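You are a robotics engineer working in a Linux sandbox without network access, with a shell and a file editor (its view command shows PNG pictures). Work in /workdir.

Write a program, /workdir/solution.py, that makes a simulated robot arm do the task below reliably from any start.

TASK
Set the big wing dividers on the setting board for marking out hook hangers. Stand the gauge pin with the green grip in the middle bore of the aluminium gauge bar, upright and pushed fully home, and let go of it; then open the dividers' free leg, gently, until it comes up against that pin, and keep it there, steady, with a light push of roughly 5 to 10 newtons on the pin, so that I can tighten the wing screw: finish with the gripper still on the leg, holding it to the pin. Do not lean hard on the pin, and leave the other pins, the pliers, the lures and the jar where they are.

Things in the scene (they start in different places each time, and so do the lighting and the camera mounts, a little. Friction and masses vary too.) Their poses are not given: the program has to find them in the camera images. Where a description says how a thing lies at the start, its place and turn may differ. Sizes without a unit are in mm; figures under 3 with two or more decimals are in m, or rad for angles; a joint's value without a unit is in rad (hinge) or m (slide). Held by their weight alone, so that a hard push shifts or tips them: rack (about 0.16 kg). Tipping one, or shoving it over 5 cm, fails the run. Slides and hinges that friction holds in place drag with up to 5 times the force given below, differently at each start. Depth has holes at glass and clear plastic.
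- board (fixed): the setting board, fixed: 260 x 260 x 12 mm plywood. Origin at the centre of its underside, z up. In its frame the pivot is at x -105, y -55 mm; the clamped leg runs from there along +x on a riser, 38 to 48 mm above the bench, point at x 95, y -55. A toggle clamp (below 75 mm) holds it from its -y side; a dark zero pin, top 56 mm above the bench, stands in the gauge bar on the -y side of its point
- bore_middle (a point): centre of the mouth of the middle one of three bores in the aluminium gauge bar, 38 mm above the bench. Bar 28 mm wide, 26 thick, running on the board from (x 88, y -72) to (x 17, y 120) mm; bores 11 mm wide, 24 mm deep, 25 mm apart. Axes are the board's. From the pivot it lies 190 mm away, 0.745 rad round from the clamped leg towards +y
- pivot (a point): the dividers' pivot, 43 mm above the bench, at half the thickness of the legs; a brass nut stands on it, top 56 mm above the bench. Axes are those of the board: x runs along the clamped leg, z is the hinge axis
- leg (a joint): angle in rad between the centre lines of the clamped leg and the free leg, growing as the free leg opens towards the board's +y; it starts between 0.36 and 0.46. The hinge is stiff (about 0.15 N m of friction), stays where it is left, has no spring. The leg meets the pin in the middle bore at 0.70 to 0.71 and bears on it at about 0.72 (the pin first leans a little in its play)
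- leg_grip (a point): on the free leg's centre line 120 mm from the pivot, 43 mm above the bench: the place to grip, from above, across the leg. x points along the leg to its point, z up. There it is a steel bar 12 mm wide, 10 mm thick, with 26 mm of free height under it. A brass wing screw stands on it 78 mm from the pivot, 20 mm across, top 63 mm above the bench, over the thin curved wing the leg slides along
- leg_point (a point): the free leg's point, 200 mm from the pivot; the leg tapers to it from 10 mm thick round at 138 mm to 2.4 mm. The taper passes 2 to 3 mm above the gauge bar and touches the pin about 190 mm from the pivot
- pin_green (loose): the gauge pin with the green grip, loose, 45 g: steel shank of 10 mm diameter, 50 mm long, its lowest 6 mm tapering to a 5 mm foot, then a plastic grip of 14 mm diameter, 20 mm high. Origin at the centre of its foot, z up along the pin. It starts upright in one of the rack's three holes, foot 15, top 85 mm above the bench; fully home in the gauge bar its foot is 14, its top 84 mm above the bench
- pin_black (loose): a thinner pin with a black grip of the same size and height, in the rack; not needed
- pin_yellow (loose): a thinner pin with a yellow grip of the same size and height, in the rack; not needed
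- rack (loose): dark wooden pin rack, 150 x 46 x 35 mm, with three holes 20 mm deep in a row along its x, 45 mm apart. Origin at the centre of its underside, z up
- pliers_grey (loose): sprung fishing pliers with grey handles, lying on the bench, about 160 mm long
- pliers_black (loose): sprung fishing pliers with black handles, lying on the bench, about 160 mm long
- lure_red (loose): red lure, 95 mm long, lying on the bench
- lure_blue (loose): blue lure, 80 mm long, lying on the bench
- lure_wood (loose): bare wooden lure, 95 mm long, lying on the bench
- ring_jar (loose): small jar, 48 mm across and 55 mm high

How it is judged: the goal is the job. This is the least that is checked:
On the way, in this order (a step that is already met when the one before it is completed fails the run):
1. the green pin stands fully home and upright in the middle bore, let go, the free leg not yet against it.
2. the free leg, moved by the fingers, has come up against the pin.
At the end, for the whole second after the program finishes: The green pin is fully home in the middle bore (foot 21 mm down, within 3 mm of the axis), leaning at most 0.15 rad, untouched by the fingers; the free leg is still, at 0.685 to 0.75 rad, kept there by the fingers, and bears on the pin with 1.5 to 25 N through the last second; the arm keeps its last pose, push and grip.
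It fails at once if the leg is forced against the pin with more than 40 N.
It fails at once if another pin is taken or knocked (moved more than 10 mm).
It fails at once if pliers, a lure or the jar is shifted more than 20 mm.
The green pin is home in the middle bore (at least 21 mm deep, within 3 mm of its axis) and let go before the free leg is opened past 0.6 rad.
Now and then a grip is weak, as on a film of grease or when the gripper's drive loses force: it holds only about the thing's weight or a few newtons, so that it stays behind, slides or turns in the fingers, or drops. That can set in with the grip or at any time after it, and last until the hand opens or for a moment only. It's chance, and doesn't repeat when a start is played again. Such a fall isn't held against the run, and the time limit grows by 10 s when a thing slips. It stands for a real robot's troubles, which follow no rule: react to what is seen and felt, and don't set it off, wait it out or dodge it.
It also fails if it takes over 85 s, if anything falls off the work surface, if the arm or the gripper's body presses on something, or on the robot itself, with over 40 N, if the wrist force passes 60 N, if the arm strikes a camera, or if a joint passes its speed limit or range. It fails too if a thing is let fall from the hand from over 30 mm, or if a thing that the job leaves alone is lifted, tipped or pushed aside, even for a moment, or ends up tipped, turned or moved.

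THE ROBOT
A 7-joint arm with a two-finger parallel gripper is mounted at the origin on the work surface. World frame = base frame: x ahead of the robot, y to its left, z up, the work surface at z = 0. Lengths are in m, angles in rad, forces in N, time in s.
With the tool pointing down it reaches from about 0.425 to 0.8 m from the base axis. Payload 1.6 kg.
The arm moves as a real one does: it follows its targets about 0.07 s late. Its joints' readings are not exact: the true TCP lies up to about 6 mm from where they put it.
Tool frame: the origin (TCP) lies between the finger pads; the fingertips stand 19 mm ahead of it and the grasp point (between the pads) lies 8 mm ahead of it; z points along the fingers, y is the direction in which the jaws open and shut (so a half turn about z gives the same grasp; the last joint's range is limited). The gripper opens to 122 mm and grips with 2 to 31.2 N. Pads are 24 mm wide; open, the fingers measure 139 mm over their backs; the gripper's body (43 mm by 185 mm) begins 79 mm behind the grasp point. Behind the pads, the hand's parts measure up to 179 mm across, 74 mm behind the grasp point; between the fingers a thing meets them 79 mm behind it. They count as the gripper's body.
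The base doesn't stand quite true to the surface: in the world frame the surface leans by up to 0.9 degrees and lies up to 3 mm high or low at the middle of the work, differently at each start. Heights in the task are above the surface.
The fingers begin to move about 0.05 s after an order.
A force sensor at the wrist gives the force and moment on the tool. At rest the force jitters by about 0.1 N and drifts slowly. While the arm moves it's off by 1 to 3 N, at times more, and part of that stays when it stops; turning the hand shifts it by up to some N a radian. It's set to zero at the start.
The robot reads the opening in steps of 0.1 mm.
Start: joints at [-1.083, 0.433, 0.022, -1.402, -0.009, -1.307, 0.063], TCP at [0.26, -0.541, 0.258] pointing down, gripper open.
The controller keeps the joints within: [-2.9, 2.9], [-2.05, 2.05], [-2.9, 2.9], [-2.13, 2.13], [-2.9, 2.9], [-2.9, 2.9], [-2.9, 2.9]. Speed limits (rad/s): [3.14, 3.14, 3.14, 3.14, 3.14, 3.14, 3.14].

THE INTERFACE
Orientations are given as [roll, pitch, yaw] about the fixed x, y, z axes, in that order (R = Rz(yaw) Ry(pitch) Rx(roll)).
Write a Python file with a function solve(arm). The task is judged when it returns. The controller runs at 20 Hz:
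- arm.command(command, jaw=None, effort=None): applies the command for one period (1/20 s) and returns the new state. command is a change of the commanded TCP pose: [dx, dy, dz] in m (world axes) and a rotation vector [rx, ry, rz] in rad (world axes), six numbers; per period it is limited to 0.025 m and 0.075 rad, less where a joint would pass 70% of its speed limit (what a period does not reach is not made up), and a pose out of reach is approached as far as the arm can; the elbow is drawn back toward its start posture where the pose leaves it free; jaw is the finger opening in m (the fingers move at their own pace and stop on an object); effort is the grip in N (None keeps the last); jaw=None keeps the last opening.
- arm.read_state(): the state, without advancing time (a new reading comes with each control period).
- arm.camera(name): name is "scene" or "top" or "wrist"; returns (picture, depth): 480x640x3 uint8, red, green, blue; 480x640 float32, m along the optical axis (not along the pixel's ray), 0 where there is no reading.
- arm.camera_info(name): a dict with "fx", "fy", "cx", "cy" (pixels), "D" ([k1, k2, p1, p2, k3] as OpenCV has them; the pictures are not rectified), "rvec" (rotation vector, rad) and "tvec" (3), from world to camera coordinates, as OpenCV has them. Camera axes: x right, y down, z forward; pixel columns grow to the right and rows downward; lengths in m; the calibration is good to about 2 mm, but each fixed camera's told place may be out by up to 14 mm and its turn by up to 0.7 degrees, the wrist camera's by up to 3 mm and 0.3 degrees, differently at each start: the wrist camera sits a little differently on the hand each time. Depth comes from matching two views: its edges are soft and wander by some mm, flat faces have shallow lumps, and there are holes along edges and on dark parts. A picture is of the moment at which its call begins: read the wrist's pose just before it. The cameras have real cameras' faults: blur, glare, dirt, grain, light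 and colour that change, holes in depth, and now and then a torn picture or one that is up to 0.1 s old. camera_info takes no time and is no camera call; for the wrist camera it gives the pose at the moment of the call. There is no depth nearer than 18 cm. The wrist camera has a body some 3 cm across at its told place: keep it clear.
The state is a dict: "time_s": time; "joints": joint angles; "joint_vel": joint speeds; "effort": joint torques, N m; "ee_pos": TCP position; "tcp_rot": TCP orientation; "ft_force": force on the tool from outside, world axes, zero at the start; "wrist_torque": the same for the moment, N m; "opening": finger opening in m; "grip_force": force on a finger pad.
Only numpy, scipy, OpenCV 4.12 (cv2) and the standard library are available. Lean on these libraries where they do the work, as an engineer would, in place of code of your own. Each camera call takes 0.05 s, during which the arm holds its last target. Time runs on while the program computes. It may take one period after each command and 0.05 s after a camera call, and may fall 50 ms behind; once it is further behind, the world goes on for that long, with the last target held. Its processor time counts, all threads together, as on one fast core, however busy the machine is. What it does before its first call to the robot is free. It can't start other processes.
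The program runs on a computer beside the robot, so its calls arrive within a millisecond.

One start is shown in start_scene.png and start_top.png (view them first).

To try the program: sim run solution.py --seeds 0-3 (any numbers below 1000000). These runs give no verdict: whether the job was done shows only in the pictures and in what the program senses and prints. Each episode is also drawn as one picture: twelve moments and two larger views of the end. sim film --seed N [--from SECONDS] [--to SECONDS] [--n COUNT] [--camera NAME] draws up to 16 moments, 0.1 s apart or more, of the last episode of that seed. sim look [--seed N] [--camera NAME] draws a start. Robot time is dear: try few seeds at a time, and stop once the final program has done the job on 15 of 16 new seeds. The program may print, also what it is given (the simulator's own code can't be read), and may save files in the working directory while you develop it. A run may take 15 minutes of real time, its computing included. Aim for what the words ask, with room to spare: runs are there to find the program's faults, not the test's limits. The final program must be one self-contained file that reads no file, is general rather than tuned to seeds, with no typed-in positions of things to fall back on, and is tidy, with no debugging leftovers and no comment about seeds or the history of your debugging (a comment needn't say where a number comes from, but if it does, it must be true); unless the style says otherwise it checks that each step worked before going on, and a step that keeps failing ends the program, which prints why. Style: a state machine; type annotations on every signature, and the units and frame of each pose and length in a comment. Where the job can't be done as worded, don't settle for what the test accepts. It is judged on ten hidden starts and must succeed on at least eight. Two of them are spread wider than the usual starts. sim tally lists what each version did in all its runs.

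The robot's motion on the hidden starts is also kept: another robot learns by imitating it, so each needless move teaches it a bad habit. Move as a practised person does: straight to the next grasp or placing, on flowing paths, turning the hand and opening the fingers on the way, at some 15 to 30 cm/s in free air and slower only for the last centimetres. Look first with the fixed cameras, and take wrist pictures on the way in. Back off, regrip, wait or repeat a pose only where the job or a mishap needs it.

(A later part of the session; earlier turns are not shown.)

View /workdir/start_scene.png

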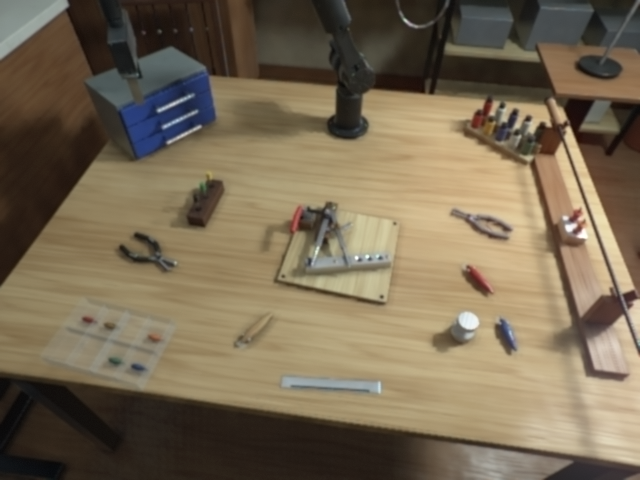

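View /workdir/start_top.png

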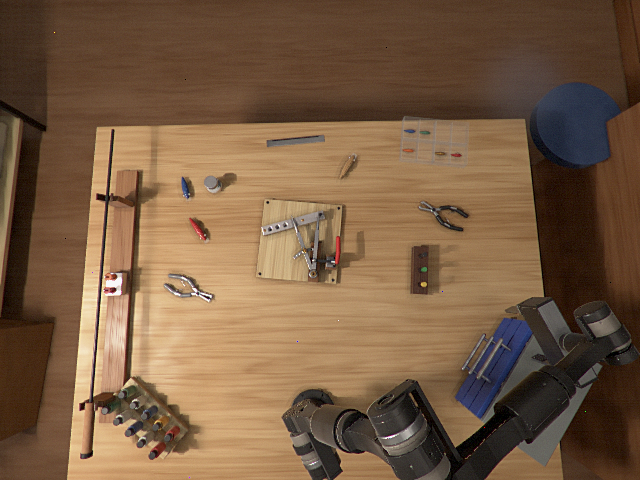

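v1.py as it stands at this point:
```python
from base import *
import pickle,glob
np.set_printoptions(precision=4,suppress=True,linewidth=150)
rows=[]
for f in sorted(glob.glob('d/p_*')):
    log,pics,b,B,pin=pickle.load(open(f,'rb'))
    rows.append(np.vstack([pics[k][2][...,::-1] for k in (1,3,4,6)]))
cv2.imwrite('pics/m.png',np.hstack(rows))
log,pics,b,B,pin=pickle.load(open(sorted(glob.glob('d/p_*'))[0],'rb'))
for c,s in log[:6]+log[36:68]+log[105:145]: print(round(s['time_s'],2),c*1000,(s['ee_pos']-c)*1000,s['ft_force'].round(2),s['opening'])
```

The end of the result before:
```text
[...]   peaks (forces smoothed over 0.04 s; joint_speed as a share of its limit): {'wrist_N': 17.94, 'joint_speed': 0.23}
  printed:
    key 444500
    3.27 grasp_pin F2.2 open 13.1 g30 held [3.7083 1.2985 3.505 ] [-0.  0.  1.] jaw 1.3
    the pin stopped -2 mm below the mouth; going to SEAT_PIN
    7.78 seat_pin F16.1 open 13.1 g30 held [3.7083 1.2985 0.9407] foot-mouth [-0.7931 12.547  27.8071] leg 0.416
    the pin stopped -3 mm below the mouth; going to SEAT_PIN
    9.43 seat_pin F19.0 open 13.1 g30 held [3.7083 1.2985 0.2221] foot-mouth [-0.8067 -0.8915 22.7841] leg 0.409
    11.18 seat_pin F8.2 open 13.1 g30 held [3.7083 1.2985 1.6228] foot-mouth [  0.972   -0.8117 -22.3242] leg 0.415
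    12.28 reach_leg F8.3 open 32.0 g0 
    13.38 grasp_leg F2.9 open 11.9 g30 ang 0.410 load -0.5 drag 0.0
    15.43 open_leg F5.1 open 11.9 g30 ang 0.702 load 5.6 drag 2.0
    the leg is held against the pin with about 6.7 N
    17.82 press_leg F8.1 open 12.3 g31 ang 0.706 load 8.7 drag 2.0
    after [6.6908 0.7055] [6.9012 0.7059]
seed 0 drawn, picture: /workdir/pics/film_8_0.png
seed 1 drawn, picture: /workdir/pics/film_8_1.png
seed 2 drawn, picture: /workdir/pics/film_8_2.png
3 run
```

```bash
cd /workdir; cat > tr.py <<'E'
import pickle,sys,numpy as np
np.set_printoptions(precision=1,suppress=True,linewidth=170,floatmode='fixed',sign=' ')
log,pics=pickle.load(open(f'd/r_{sys.argv[1]}.pkl','rb'))
for tag,c,s,z,t,x in log:
    if float(sys.argv[2])<=s['time_s']<=float(sys.argv[3]): print(f"{s['time_s']:.2f}",tag[:9],'c',c[:3]*1e3,'p',s['ee_pos']*1e3,'e',(s['ee_pos']-t)*1e3,'F',s['ft_force']-z[:3],'%.1f %.0f'%(s['opening']*1e3,s['grip_force']),*['%.4f'%v for v in x])
E
cat > wp.py <<'E'
import pickle,sys,numpy as np,cv2
rows=[]
for k in sys.argv[1:]:
    log,pics=pickle.load(open(f'd/r_{k}.pkl','rb'));r=[]
    for tag,n,s,i,im,d in [p for p in pics if p[1]=='wrist'][:7]:
        c=im[190:370,270:360,::-1];c=cv2.resize(np.clip(c*(230/np.percentile(c,98)),0,255).astype('u1'),None,fx=3,fy=3,interpolation=cv2.INTER_CUBIC)
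        cv2.putText(c,f"{tag} {s['time_s']:.1f}",(3,15),0,.5,(255,255,255));r.append(c)
    rows.append(np.hstack(r+[r[0]*0]*(7-len(r))))
cv2.imwrite('pics/m.png',np.vstack(rows))
E
python3 tr.py 444500 1.7 7.3; python3 wp.py 320143 35848 444500
```

View /workdir/pics/m.png

```text
1.73 reach_pin c [  0.5   0.8 -11.4] p [ 522.3 -305.8  184.0] e [ 2.5 -3.1  6.2] F [ 1.7 -0.4  0.3] 40.0 0
1.77 reach_pin c [-1.0 -0.0 -9.8] p [ 523.4 -303.2  172.1] e [ 2.5 -1.7  5.1] F [ 0.8  0.7 -0.8] 40.0 0
1.82 reach_pin c [-0.8 -0.1 -7.7] p [ 522.2 -303.4  161.3] e [ 1.2 -2.0  3.6] F [ 1.3  0.5 -1.9] 40.0 0
1.88 reach_pin c [-0.5  0.1 -5.7] p [ 520.9 -303.9  152.7] e [-0.2 -2.6  2.7] F [ 0.1 -0.2  0.3] 40.0 0
1.93 reach_pin c [-0.1  0.3 -3.9] p [ 519.6 -304.3  146.2] e [-1.5 -3.1  2.1] F [-1.2 -0.3  0.0] 40.0 0
1.98 reach_pin c [ 0.1  0.4 -2.1] p [ 518.6 -304.4  141.1] e [-2.6 -3.3  1.2] F [-1.0  0.9 -1.0] 40.0 0
2.02 reach_pin c [ 0.3  0.4 -0.4] p [ 518.4 -304.9  137.6] e [-2.7 -3.8  0.2] F [-0.2  0.8 -0.7] 40.0 0
2.08 grasp_pin c [ 0.4  0.5  0.5] p [ 518.5 -305.2  136.0] e [-2.6 -4.1 -0.6] F [ 0.4  0.1 -0.7] 40.0 0
2.12 grasp_pin c [ 0.4  0.6  0.5] p [ 518.7 -305.2  135.5] e [-2.4 -4.1 -1.0] F [ 0.1  0.1  0.0] 40.0 0
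2.23 grasp_pin c [ 0.0  0.7 -0.5] p [ 518.9 -304.4  134.9] e [-2.3 -3.3 -1.6] F [-0.2  0.3  0.4] 40.0 0
2.27 grasp_pin c [-0.7  0.9 -2.4] p [ 519.5 -304.3  134.4] e [-1.4 -3.3 -1.2] F [ 0.5 -0.3  0.9] 40.0 0
2.33 grasp_pin c [-1.5  1.1 -4.4] p [ 520.1 -304.7  132.7] e [ 0.3 -4.1 -0.2] F [ 0.3  0.0  1.0] 40.0 0
2.38 grasp_pin c [-2.1  1.4 -5.6] p [ 519.5 -304.4  128.9] e [ 1.4 -4.4  0.6] F [-0.1 -0.4  1.4] 40.0 0
2.42 grasp_pin c [-2.0  1.3 -5.6] p [ 516.5 -302.7  123.1] e [ 0.3 -3.4  0.4] F [-0.3  1.0  1.3] 40.0 0
2.48 grasp_pin c [-1.5  1.1 -5.6] p [ 512.9 -300.8  116.9] e [-1.4 -2.2 -0.3] F [-0.7 -0.4  0.3] 40.0 0
2.52 grasp_pin c [-0.9  0.8 -5.5] p [ 510.1 -299.3  110.8] e [-2.7 -1.3 -0.6] F [-0.5 -0.4  0.8] 40.0 0
2.58 grasp_pin c [-0.4  0.5 -5.4] p [ 509.4 -298.8  105.2] e [-2.2 -1.3 -0.6] F [ 0.1 -0.1  1.4] 40.0 0
2.62 grasp_pin c [-0.1  0.4 -5.5] p [ 509.0 -298.3   99.7] e [-1.7 -1.1 -0.2] F [-0.1 -0.4  0.7] 40.0 0
2.67 grasp_pin c [ 0.1  0.3 -5.5] p [ 508.9 -297.8   94.2] e [-1.2 -0.9  0.2] F [-0.7  0.1 -0.0] 40.0 0
2.73 grasp_pin c [ 0.3  0.2 -5.6] p [ 509.0 -297.5   88.7] e [-0.8 -0.8  0.6] F [ 0.7  0.7 -0.3] 40.0 0
2.77 grasp_pin c [ 0.2  0.1 -4.6] p [ 509.3 -297.3   83.2] e [-0.5 -0.6  1.0] F [ 0.1  0.9 -0.5] 40.0 0
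2.83 grasp_pin c [ 0.1  0.1 -2.7] p [ 509.4 -297.0   78.1] e [-0.4 -0.4  0.9] F [-1.0 -0.3 -0.9] 40.0 0
2.88 grasp_pin c [ 0.1  0.0 -0.6] p [ 509.3 -296.6   74.6] e [-0.4 -0.1  0.3] F [-0.2  0.1 -0.4] 40.0 0
2.92 grasp_pin c [ 0.1  0.0  0.5] p [ 509.4 -296.6   73.4] e [-0.4 -0.1  0.0] F [-0.1  0.2 -0.2] 40.0 0
2.98 grasp_pin c [ 0.1  0.0  0.4] p [ 509.7 -296.9   73.7] e [-0.0 -0.3  0.4] F [ 0.7 -0.4  1.1] 40.0 0
3.02 grasp_pin c [ 0.0  0.0  0.2] p [ 509.8 -297.0   73.8] e [ 0.1 -0.4  0.5] F [ 0.7 -0.4  1.1] 35.8 0
3.08 grasp_pin c [-0.0  0.1  0.1] p [ 509.6 -296.8   73.4] e [-0.2 -0.2  0.1] F [ 0.4 -0.2  0.6] 27.9 0
3.12 grasp_pin c [ 0.0  0.0  0.1] p [ 509.5 -296.7   73.8] e [-0.3 -0.1  0.5] F [ 0.5 -0.2  1.1] 18.8 0
3.17 grasp_pin c [ 0.0  0.0  0.0] p [ 509.4 -296.6   73.8] e [-0.3 -0.1  0.5] F [ 0.6 -0.3  2.1] 13.1 30
3.23 grasp_pin c [ 0.0  0.0  0.0] p [ 509.4 -296.6   73.9] e [-0.3 -0.1  0.5] F [ 0.6 -0.5  1.6] 13.1 30
3.27 grasp_pin c [ 0.0  0.0  0.0] p [ 509.4 -296.6   73.9] e [-0.3 -0.0  0.5] F [ 0.6 -0.3  1.5] 13.1 30
3.38 carry_pin c [ 0.0 -0.0  0.8] p [ 509.4 -296.6   73.9] e [-0.4 -0.0  0.5] F [ 0.6 -0.4  1.0] 13.1 30
3.42 carry_pin c [ 0.0 -0.0  2.6] p [ 509.2 -296.4   74.1] e [-0.6  0.2 -0.1] F [ 0.5 -0.4  0.3] 13.1 30
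3.48 carry_pin c [ 0.1 -0.1  4.5] p [ 509.0 -296.2   75.0] e [-0.7  0.4 -1.8] F [ 0.3 -0.3  0.0] 13.1 30
3.52 carry_pin c [ 0.1 -0.1  6.5] p [ 509.0 -296.2   76.9] e [-0.7  0.4 -4.3] F [ 1.5 -0.5 -0.3] 13.1 30
3.58 carry_pin c [ 0.0 -0.2  8.5] p [ 508.6 -296.1   81.5] e [-1.0  0.6 -5.8] F [ 1.6 -0.1 -0.6] 13.1 30
3.62 carry_pin c [ 0.1 -0.2 10.4] p [ 508.7 -296.2   89.6] e [-0.9  0.6 -5.6] F [ 0.3 -1.5 -0.4] 13.1 30
3.67 carry_pin c [ 0.1 -0.1 12.0] p [ 509.0 -296.5   99.9] e [-0.6  0.5 -4.8] F [-0.2 -1.9  0.8] 13.1 30
3.73 carry_pin c [  0.2   1.4  13.5] p [ 509.3 -296.8  111.6] e [-0.2  0.1 -4.4] F [ 0.0 -1.4  0.6] 13.1 30
3.77 carry_pin c [  0.6   4.7  13.4] p [ 509.3 -296.6  124.7] e [-0.3 -1.1 -4.3] F [-0.7  0.9  0.4] 13.1 30
3.83 carry_pin c [  1.1   8.5  11.3] p [ 508.8 -295.7  138.4] e [-1.4 -4.7 -3.7] F [ 0.8 -0.3  1.3] 13.1 30
3.88 carry_pin c [  1.7  12.0   8.0] p [ 507.3 -293.8  151.2] e [ -3.9 -11.0  -2.1] F [ 0.7  0.6  2.7] 13.1 30
3.92 carry_pin c [  2.3  14.5   4.6] p [ 504.5 -289.7  161.8] e [ -8.2 -18.0   0.2] F [-0.8 -2.8  2.2] 13.1 30
3.98 carry_pin c [  3.0  16.1   1.9] p [ 507.8 -277.1  169.3] e [ -6.6 -18.2   2.5] F [ 0.1 -0.8  1.2] 13.1 30
4.03 carry_pin c [ 2.8 16.1 -0.1] p [ 514.9 -259.6  173.1] e [ -1.3 -14.1   3.4] F [ 1.7 -1.8  0.7] 13.1 30
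4.08 carry_pin c [ 2.0 15.4 -0.9] p [ 520.5 -239.3  173.8] e [ 2.4 -7.6  3.0] F [ 2.0 -2.4  0.2] 13.1 30
4.12 carry_pin c [ 1.4 14.3 -0.7] p [ 524.6 -219.3  172.6] e [ 4.7 -1.5  1.4] F [-0.9 -1.4  0.6] 13.1 30
4.17 carry_pin c [ 1.1 13.2 -0.3] p [ 528.2 -199.4  171.5] e [ 6.4  4.6  0.1] F [-1.7  3.6  0.4] 13.1 30
4.22 carry_pin c [  0.8  12.3   0.0] p [ 529.4 -185.8  170.9] e [ 5.7  4.4 -0.7] F [ 1.0  1.7  0.3] 13.1 30
4.28 carry_pin c [  0.9  12.3   0.2] p [ 529.1 -175.3  170.8] e [ 3.6  1.1 -1.0] F [ 0.9 -0.1  1.0] 13.1 30
4.33 carry_pin c [  1.2  12.8   0.3] p [ 529.0 -164.0  170.9] e [ 1.6 -1.4 -1.1] F [ 1.4 -0.8  0.4] 13.1 30
4.38 carry_pin c [  1.5  13.1   0.3] p [ 529.2 -152.1  171.2] e [-0.0 -3.4 -1.0] F [-1.4 -0.6  0.4] 13.1 30
4.42 carry_pin c [  1.8  13.4   0.3] p [ 530.2 -139.7  171.5] e [-1.0 -4.8 -0.9] F [-0.9 -0.4 -0.3] 13.1 30
4.47 carry_pin c [  1.9  13.6   0.3] p [ 532.1 -126.8  171.8] e [-1.0 -5.7 -0.7] F [-1.1  0.9  1.7] 13.1 30
4.53 carry_pin c [  1.9  13.8   0.3] p [ 534.0 -113.3  172.2] e [-0.9 -6.1 -0.6] F [-1.6 -0.1  1.6] 13.1 30
4.58 carry_pin c [  1.9  13.8   0.3] p [536.1 -99.3 172.5] e [-0.7 -5.9 -0.4] F [ 0.8  0.3  0.5] 13.1 30
4.62 carry_pin c [  1.9  13.8   0.3] p [538.2 -85.2 172.9] e [-0.5 -5.5 -0.3] F [ 0.2 -1.6  1.7] 13.1 30
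4.67 carry_pin c [  1.8  13.7   0.2] p [540.2 -70.8 173.1] e [-0.3 -5.0 -0.3] F [ 0.5 -0.1  1.9] 13.1 30
4.72 carry_pin c [  1.8  13.7   0.2] p [542.3 -56.2 173.3] e [-0.1 -4.2 -0.2] F [ 1.3 -0.6  1.5] 13.1 30
4.78 carry_pin c [  1.8  13.5   0.2] p [544.2 -41.3 173.5] e [-0.1 -3.1 -0.3] F [ 1.9 -0.2  0.1] 13.1 30
4.83 carry_pin c [  1.8  13.4   0.2] p [545.8 -27.0 173.3] e [-0.3 -2.7 -0.7] F [ 1.3  1.4 -0.0] 13.1 30
4.88 carry_pin c [  1.8  13.3   0.3] p [547.2 -14.1 173.5] e [-0.8 -3.6 -0.7] F [ 1.6 -0.5  0.9] 13.1 30
4.92 carry_pin c [  1.9  13.4   0.3] p [548.1  -1.2 173.9] e [-1.8 -4.4 -0.5] F [-0.6 -0.9 -0.7] 13.1 30
4.97 carry_pin c [  2.0  13.6   0.3] p [ 548.6   12.2  175.3] e [-3.2 -5.0  0.7] F [-0.4 -0.8 -1.8] 13.1 30
5.03 carry_pin c [  2.2  13.7   0.1] p [ 550.3   25.6  176.8] e [-3.3 -5.4  2.0] F [-0.1 -0.5 -0.5] 13.1 30
5.08 carry_pin c [ 2.2 13.7 -0.1] p [ 553.0   39.1  177.5] e [-2.5 -5.6  2.5] F [ 1.1 -0.3 -1.0] 13.1 30
5.12 carry_pin c [ 2.1 13.8 -0.2] p [ 555.3   52.7  177.7] e [-2.1 -5.8  2.5] F [ 0.6 -1.8 -0.2] 13.1 30
5.17 carry_pin c [ 2.1 13.8 -0.2] p [ 557.3   66.4  177.7] e [-2.0 -6.0  2.3] F [ 0.3 -1.1 -0.7] 13.1 30
5.22 carry_pin c [ 2.0 13.8 -0.2] p [ 559.3   80.1  177.5] e [-1.8 -6.1  1.9] F [ 1.1 -0.2 -0.7] 13.1 30
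5.28 carry_pin c [ 2.0 13.8 -0.1] p [ 561.4   93.8  177.4] e [-1.6 -6.3  1.6] F [ 1.4  0.1  0.9] 13.1 30
5.33 carry_pin c [ 2.0 13.9 -0.0] p [ 563.5  107.5  177.3] e [-1.4 -6.3  1.3] F [ 1.4  0.6 -0.6] 13.1 30
5.38 carry_pin c [ 2.0 13.9 -0.1] p [ 565.5  121.3  177.2] e [-1.2 -6.4  1.0] F [-0.1  1.0 -0.6] 13.1 30
5.42 carry_pin c [ 1.9 13.9 -0.5] p [ 567.6  135.1  177.1] e [-1.0 -6.4  0.8] F [-0.1  1.0  0.7] 13.1 30
5.47 carry_pin c [ 1.9 13.8 -1.2] p [ 569.7  148.9  176.8] e [-0.8 -6.4  0.9] F [ 0.5 -0.8  0.2] 13.1 30
5.53 carry_pin c [ 1.7 12.8 -2.2] p [ 571.8  162.7  175.9] e [-0.5 -6.4  1.0] F [-1.6 -0.1  1.2] 13.1 30
5.58 carry_pin c [ 1.4 10.7 -3.6] p [ 573.7  176.3  174.1] e [-0.3 -5.6  1.2] F [-0.7  1.8  1.5] 13.1 30
5.62 carry_pin c [ 1.0  7.6 -5.5] p [ 575.9  188.8  171.0] e [ 0.3 -3.8  1.4] F [ 0.0  1.1  1.5] 13.1 30
5.67 carry_pin c [ 0.2  2.5 -7.3] p [ 577.7  198.6  166.3] e [ 1.1 -1.8  2.0] F [ 1.6  0.4  0.8] 13.1 30
5.72 carry_pin c [-0.3 -0.8 -6.4] p [ 577.5  204.9  159.6] e [ 0.4  1.5  2.4] F [ 0.7  0.5  1.1] 13.1 30
5.78 carry_pin c [-0.2 -1.1 -4.5] p [ 578.5  207.2  153.3] e [ 1.3  3.7  2.1] F [ 0.6  0.8  0.9] 13.1 30
5.83 carry_pin c [-0.3 -1.1 -2.5] p [ 579.4  204.9  148.3] e [ 2.2  1.3  1.5] F [ 1.0  0.8 -0.0] 13.1 30
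5.88 carry_pin c [-0.4 -0.5 -0.6] p [ 579.3  200.8  144.4] e [ 2.1 -2.8  0.2] F [ 1.1 -1.5  0.2] 13.1 30
5.92 seat_pin c [-0.3  0.2  0.4] p [ 578.6  197.3  142.3] e [ 1.4 -6.3 -1.0] F [ 0.1 -1.1  0.2] 13.1 30 -0.0291
6.08 seat_pin c [-4.1  1.6 -0.4] p [ 579.9  192.8  141.9] e [  2.7 -10.8  -1.4] F [-0.7  0.9  1.1] 13.1 30 -0.0433
6.12 seat_pin c [-4.6  2.0 -1.6] p [ 579.4  192.4  141.2] e [  6.2 -11.7  -1.1] F [ 1.0 -0.6  1.6] 13.1 30 -0.0433
6.17 seat_pin c [-3.4  2.0 -2.8] p [ 574.0  195.5  138.5] e [ 4.8 -8.9 -1.8] F [ 0.6 -0.1  1.8] 13.1 30 -0.0426
6.22 seat_pin c [-2.0  1.5 -3.7] p [ 566.3  201.2  133.7] e [-0.5 -3.5 -3.7] F [-0.4 -0.3 -0.4] 13.1 30 -0.0398
6.28 seat_pin c [-0.6  0.6 -3.4] p [ 561.0  207.6  130.2] e [-4.3  2.7 -3.1] F [-1.5  0.2 -0.7] 13.1 30 -0.0349
6.33 seat_pin c [ 0.3 -0.4 -3.4] p [ 559.5  213.6  128.6] e [-4.9  8.5 -0.7] F [-0.2  0.7  0.2] 13.1 30 -0.0314
6.38 seat_pin c [ 0.6 -1.2 -3.7] p [ 559.0  217.9  126.8] e [-4.8 12.7  1.5] F [-1.2  2.7  0.7] 13.1 30 -0.0298
6.42 seat_pin c [ 0.7 -1.9 -4.0] p [ 561.7  215.9  123.7] e [-1.8 10.7  2.4] F [ 0.8  1.6 -0.1] 13.1 30 -0.0279
6.47 seat_pin c [ 0.2 -1.6 -4.1] p [ 563.0  210.3  120.0] e [-0.4  5.0  2.6] F [ 0.7  1.4  1.4] 13.1 30 -0.0248
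6.53 seat_pin c [ 0.0 -0.7 -4.1] p [ 563.1  205.0  115.7] e [-0.1 -0.2  2.4] F [ 0.9 -0.4 -0.1] 13.1 30 -0.0212
6.58 seat_pin c [ 0.0  0.1 -4.1] p [ 563.2  200.8  111.2] e [ 0.1 -4.5  1.9] F [-0.2 -0.2 -0.5] 13.1 30 -0.0169
6.62 seat_pin c [-0.0  0.7 -4.0] p [ 564.6  197.8  106.8] e [ 1.5 -7.6  1.4] F [-0.8 -0.5  0.2] 13.1 30 -0.0124
6.67 seat_pin c [-0.2  1.2 -3.5] p [ 566.2  195.4  102.6] e [  3.1 -10.0   1.3] F [-0.1 -0.7 -0.7] 13.1 30 -0.0081
6.72 seat_pin c [-0.5  1.5 -2.4] p [ 567.3  195.6  101.9] e [ 4.2 -9.8  4.0] F [ 0.1  0.5  9.3] 13.1 30 -0.0040
6.78 seat_pin c [-0.0 -0.0  0.5] p [ 568.0  196.7  101.7] e [ 5.0 -8.7  6.3] F [-1.3 -1.1 15.0] 13.1 30 -0.0032
6.83 seat_pin c [-0.0 -0.0  0.7] p [ 567.7  197.1  101.6] e [ 4.6 -8.4  5.8] F [-1.7 -2.0 14.5] 13.2 30 -0.0030
6.88 seat_pin c [-0.1 -0.1  0.7] p [ 568.0  196.7  101.6] e [ 4.9 -8.7  5.1] F [-1.4 -1.2 16.0] 13.1 30 -0.0030
6.92 seat_pin c [-0.0 -0.0  0.7] p [ 567.6  196.8  101.7] e [ 4.6 -8.5  4.5] F [-1.5 -1.4 15.2] 13.1 30 -0.0030
6.97 seat_pin c [-0.1 -0.0  0.7] p [ 567.5  196.9  101.7] e [ 4.6 -8.4  3.8] F [-1.4 -1.5 14.5] 13.1 30 -0.0030
7.03 seat_pin c [-0.0 -0.0  0.7] p [ 567.2  196.7  101.7] e [ 4.3 -8.5  3.2] F [-1.0 -1.0 13.9] 13.1 30 -0.0030
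7.08 seat_pin c [ 0.0 -0.0  0.7] p [ 566.9  196.7  101.7] e [ 4.1 -8.5  2.5] F [-0.6 -1.1 12.6] 13.1 30 -0.0030
7.12 seat_pin c [ 0.0 -0.0  0.7] p [ 566.7  196.7  101.8] e [ 3.9 -8.6  1.9] F [-0.2 -1.1 11.6] 13.1 30 -0.0031
7.17 seat_pin c [ 0.0 -0.0  0.7] p [ 566.5  196.6  101.8] e [ 3.7 -8.6  1.3] F [ 0.1 -0.9 10.3] 13.1 30 -0.0031
7.22 seat_pin c [ 0.0 -0.0  0.7] p [ 566.2  196.6  101.9] e [ 3.4 -8.6  0.6] F [ 0.0 -0.9  9.1] 13.1 30 -0.0032
7.28 seat_pin c [ 0.0 -0.0  0.4] p [ 566.0  196.5  101.9] e [ 3.2 -8.7 -0.1] F [ 0.3 -1.2  8.4] 13.1 30 -0.0032
```

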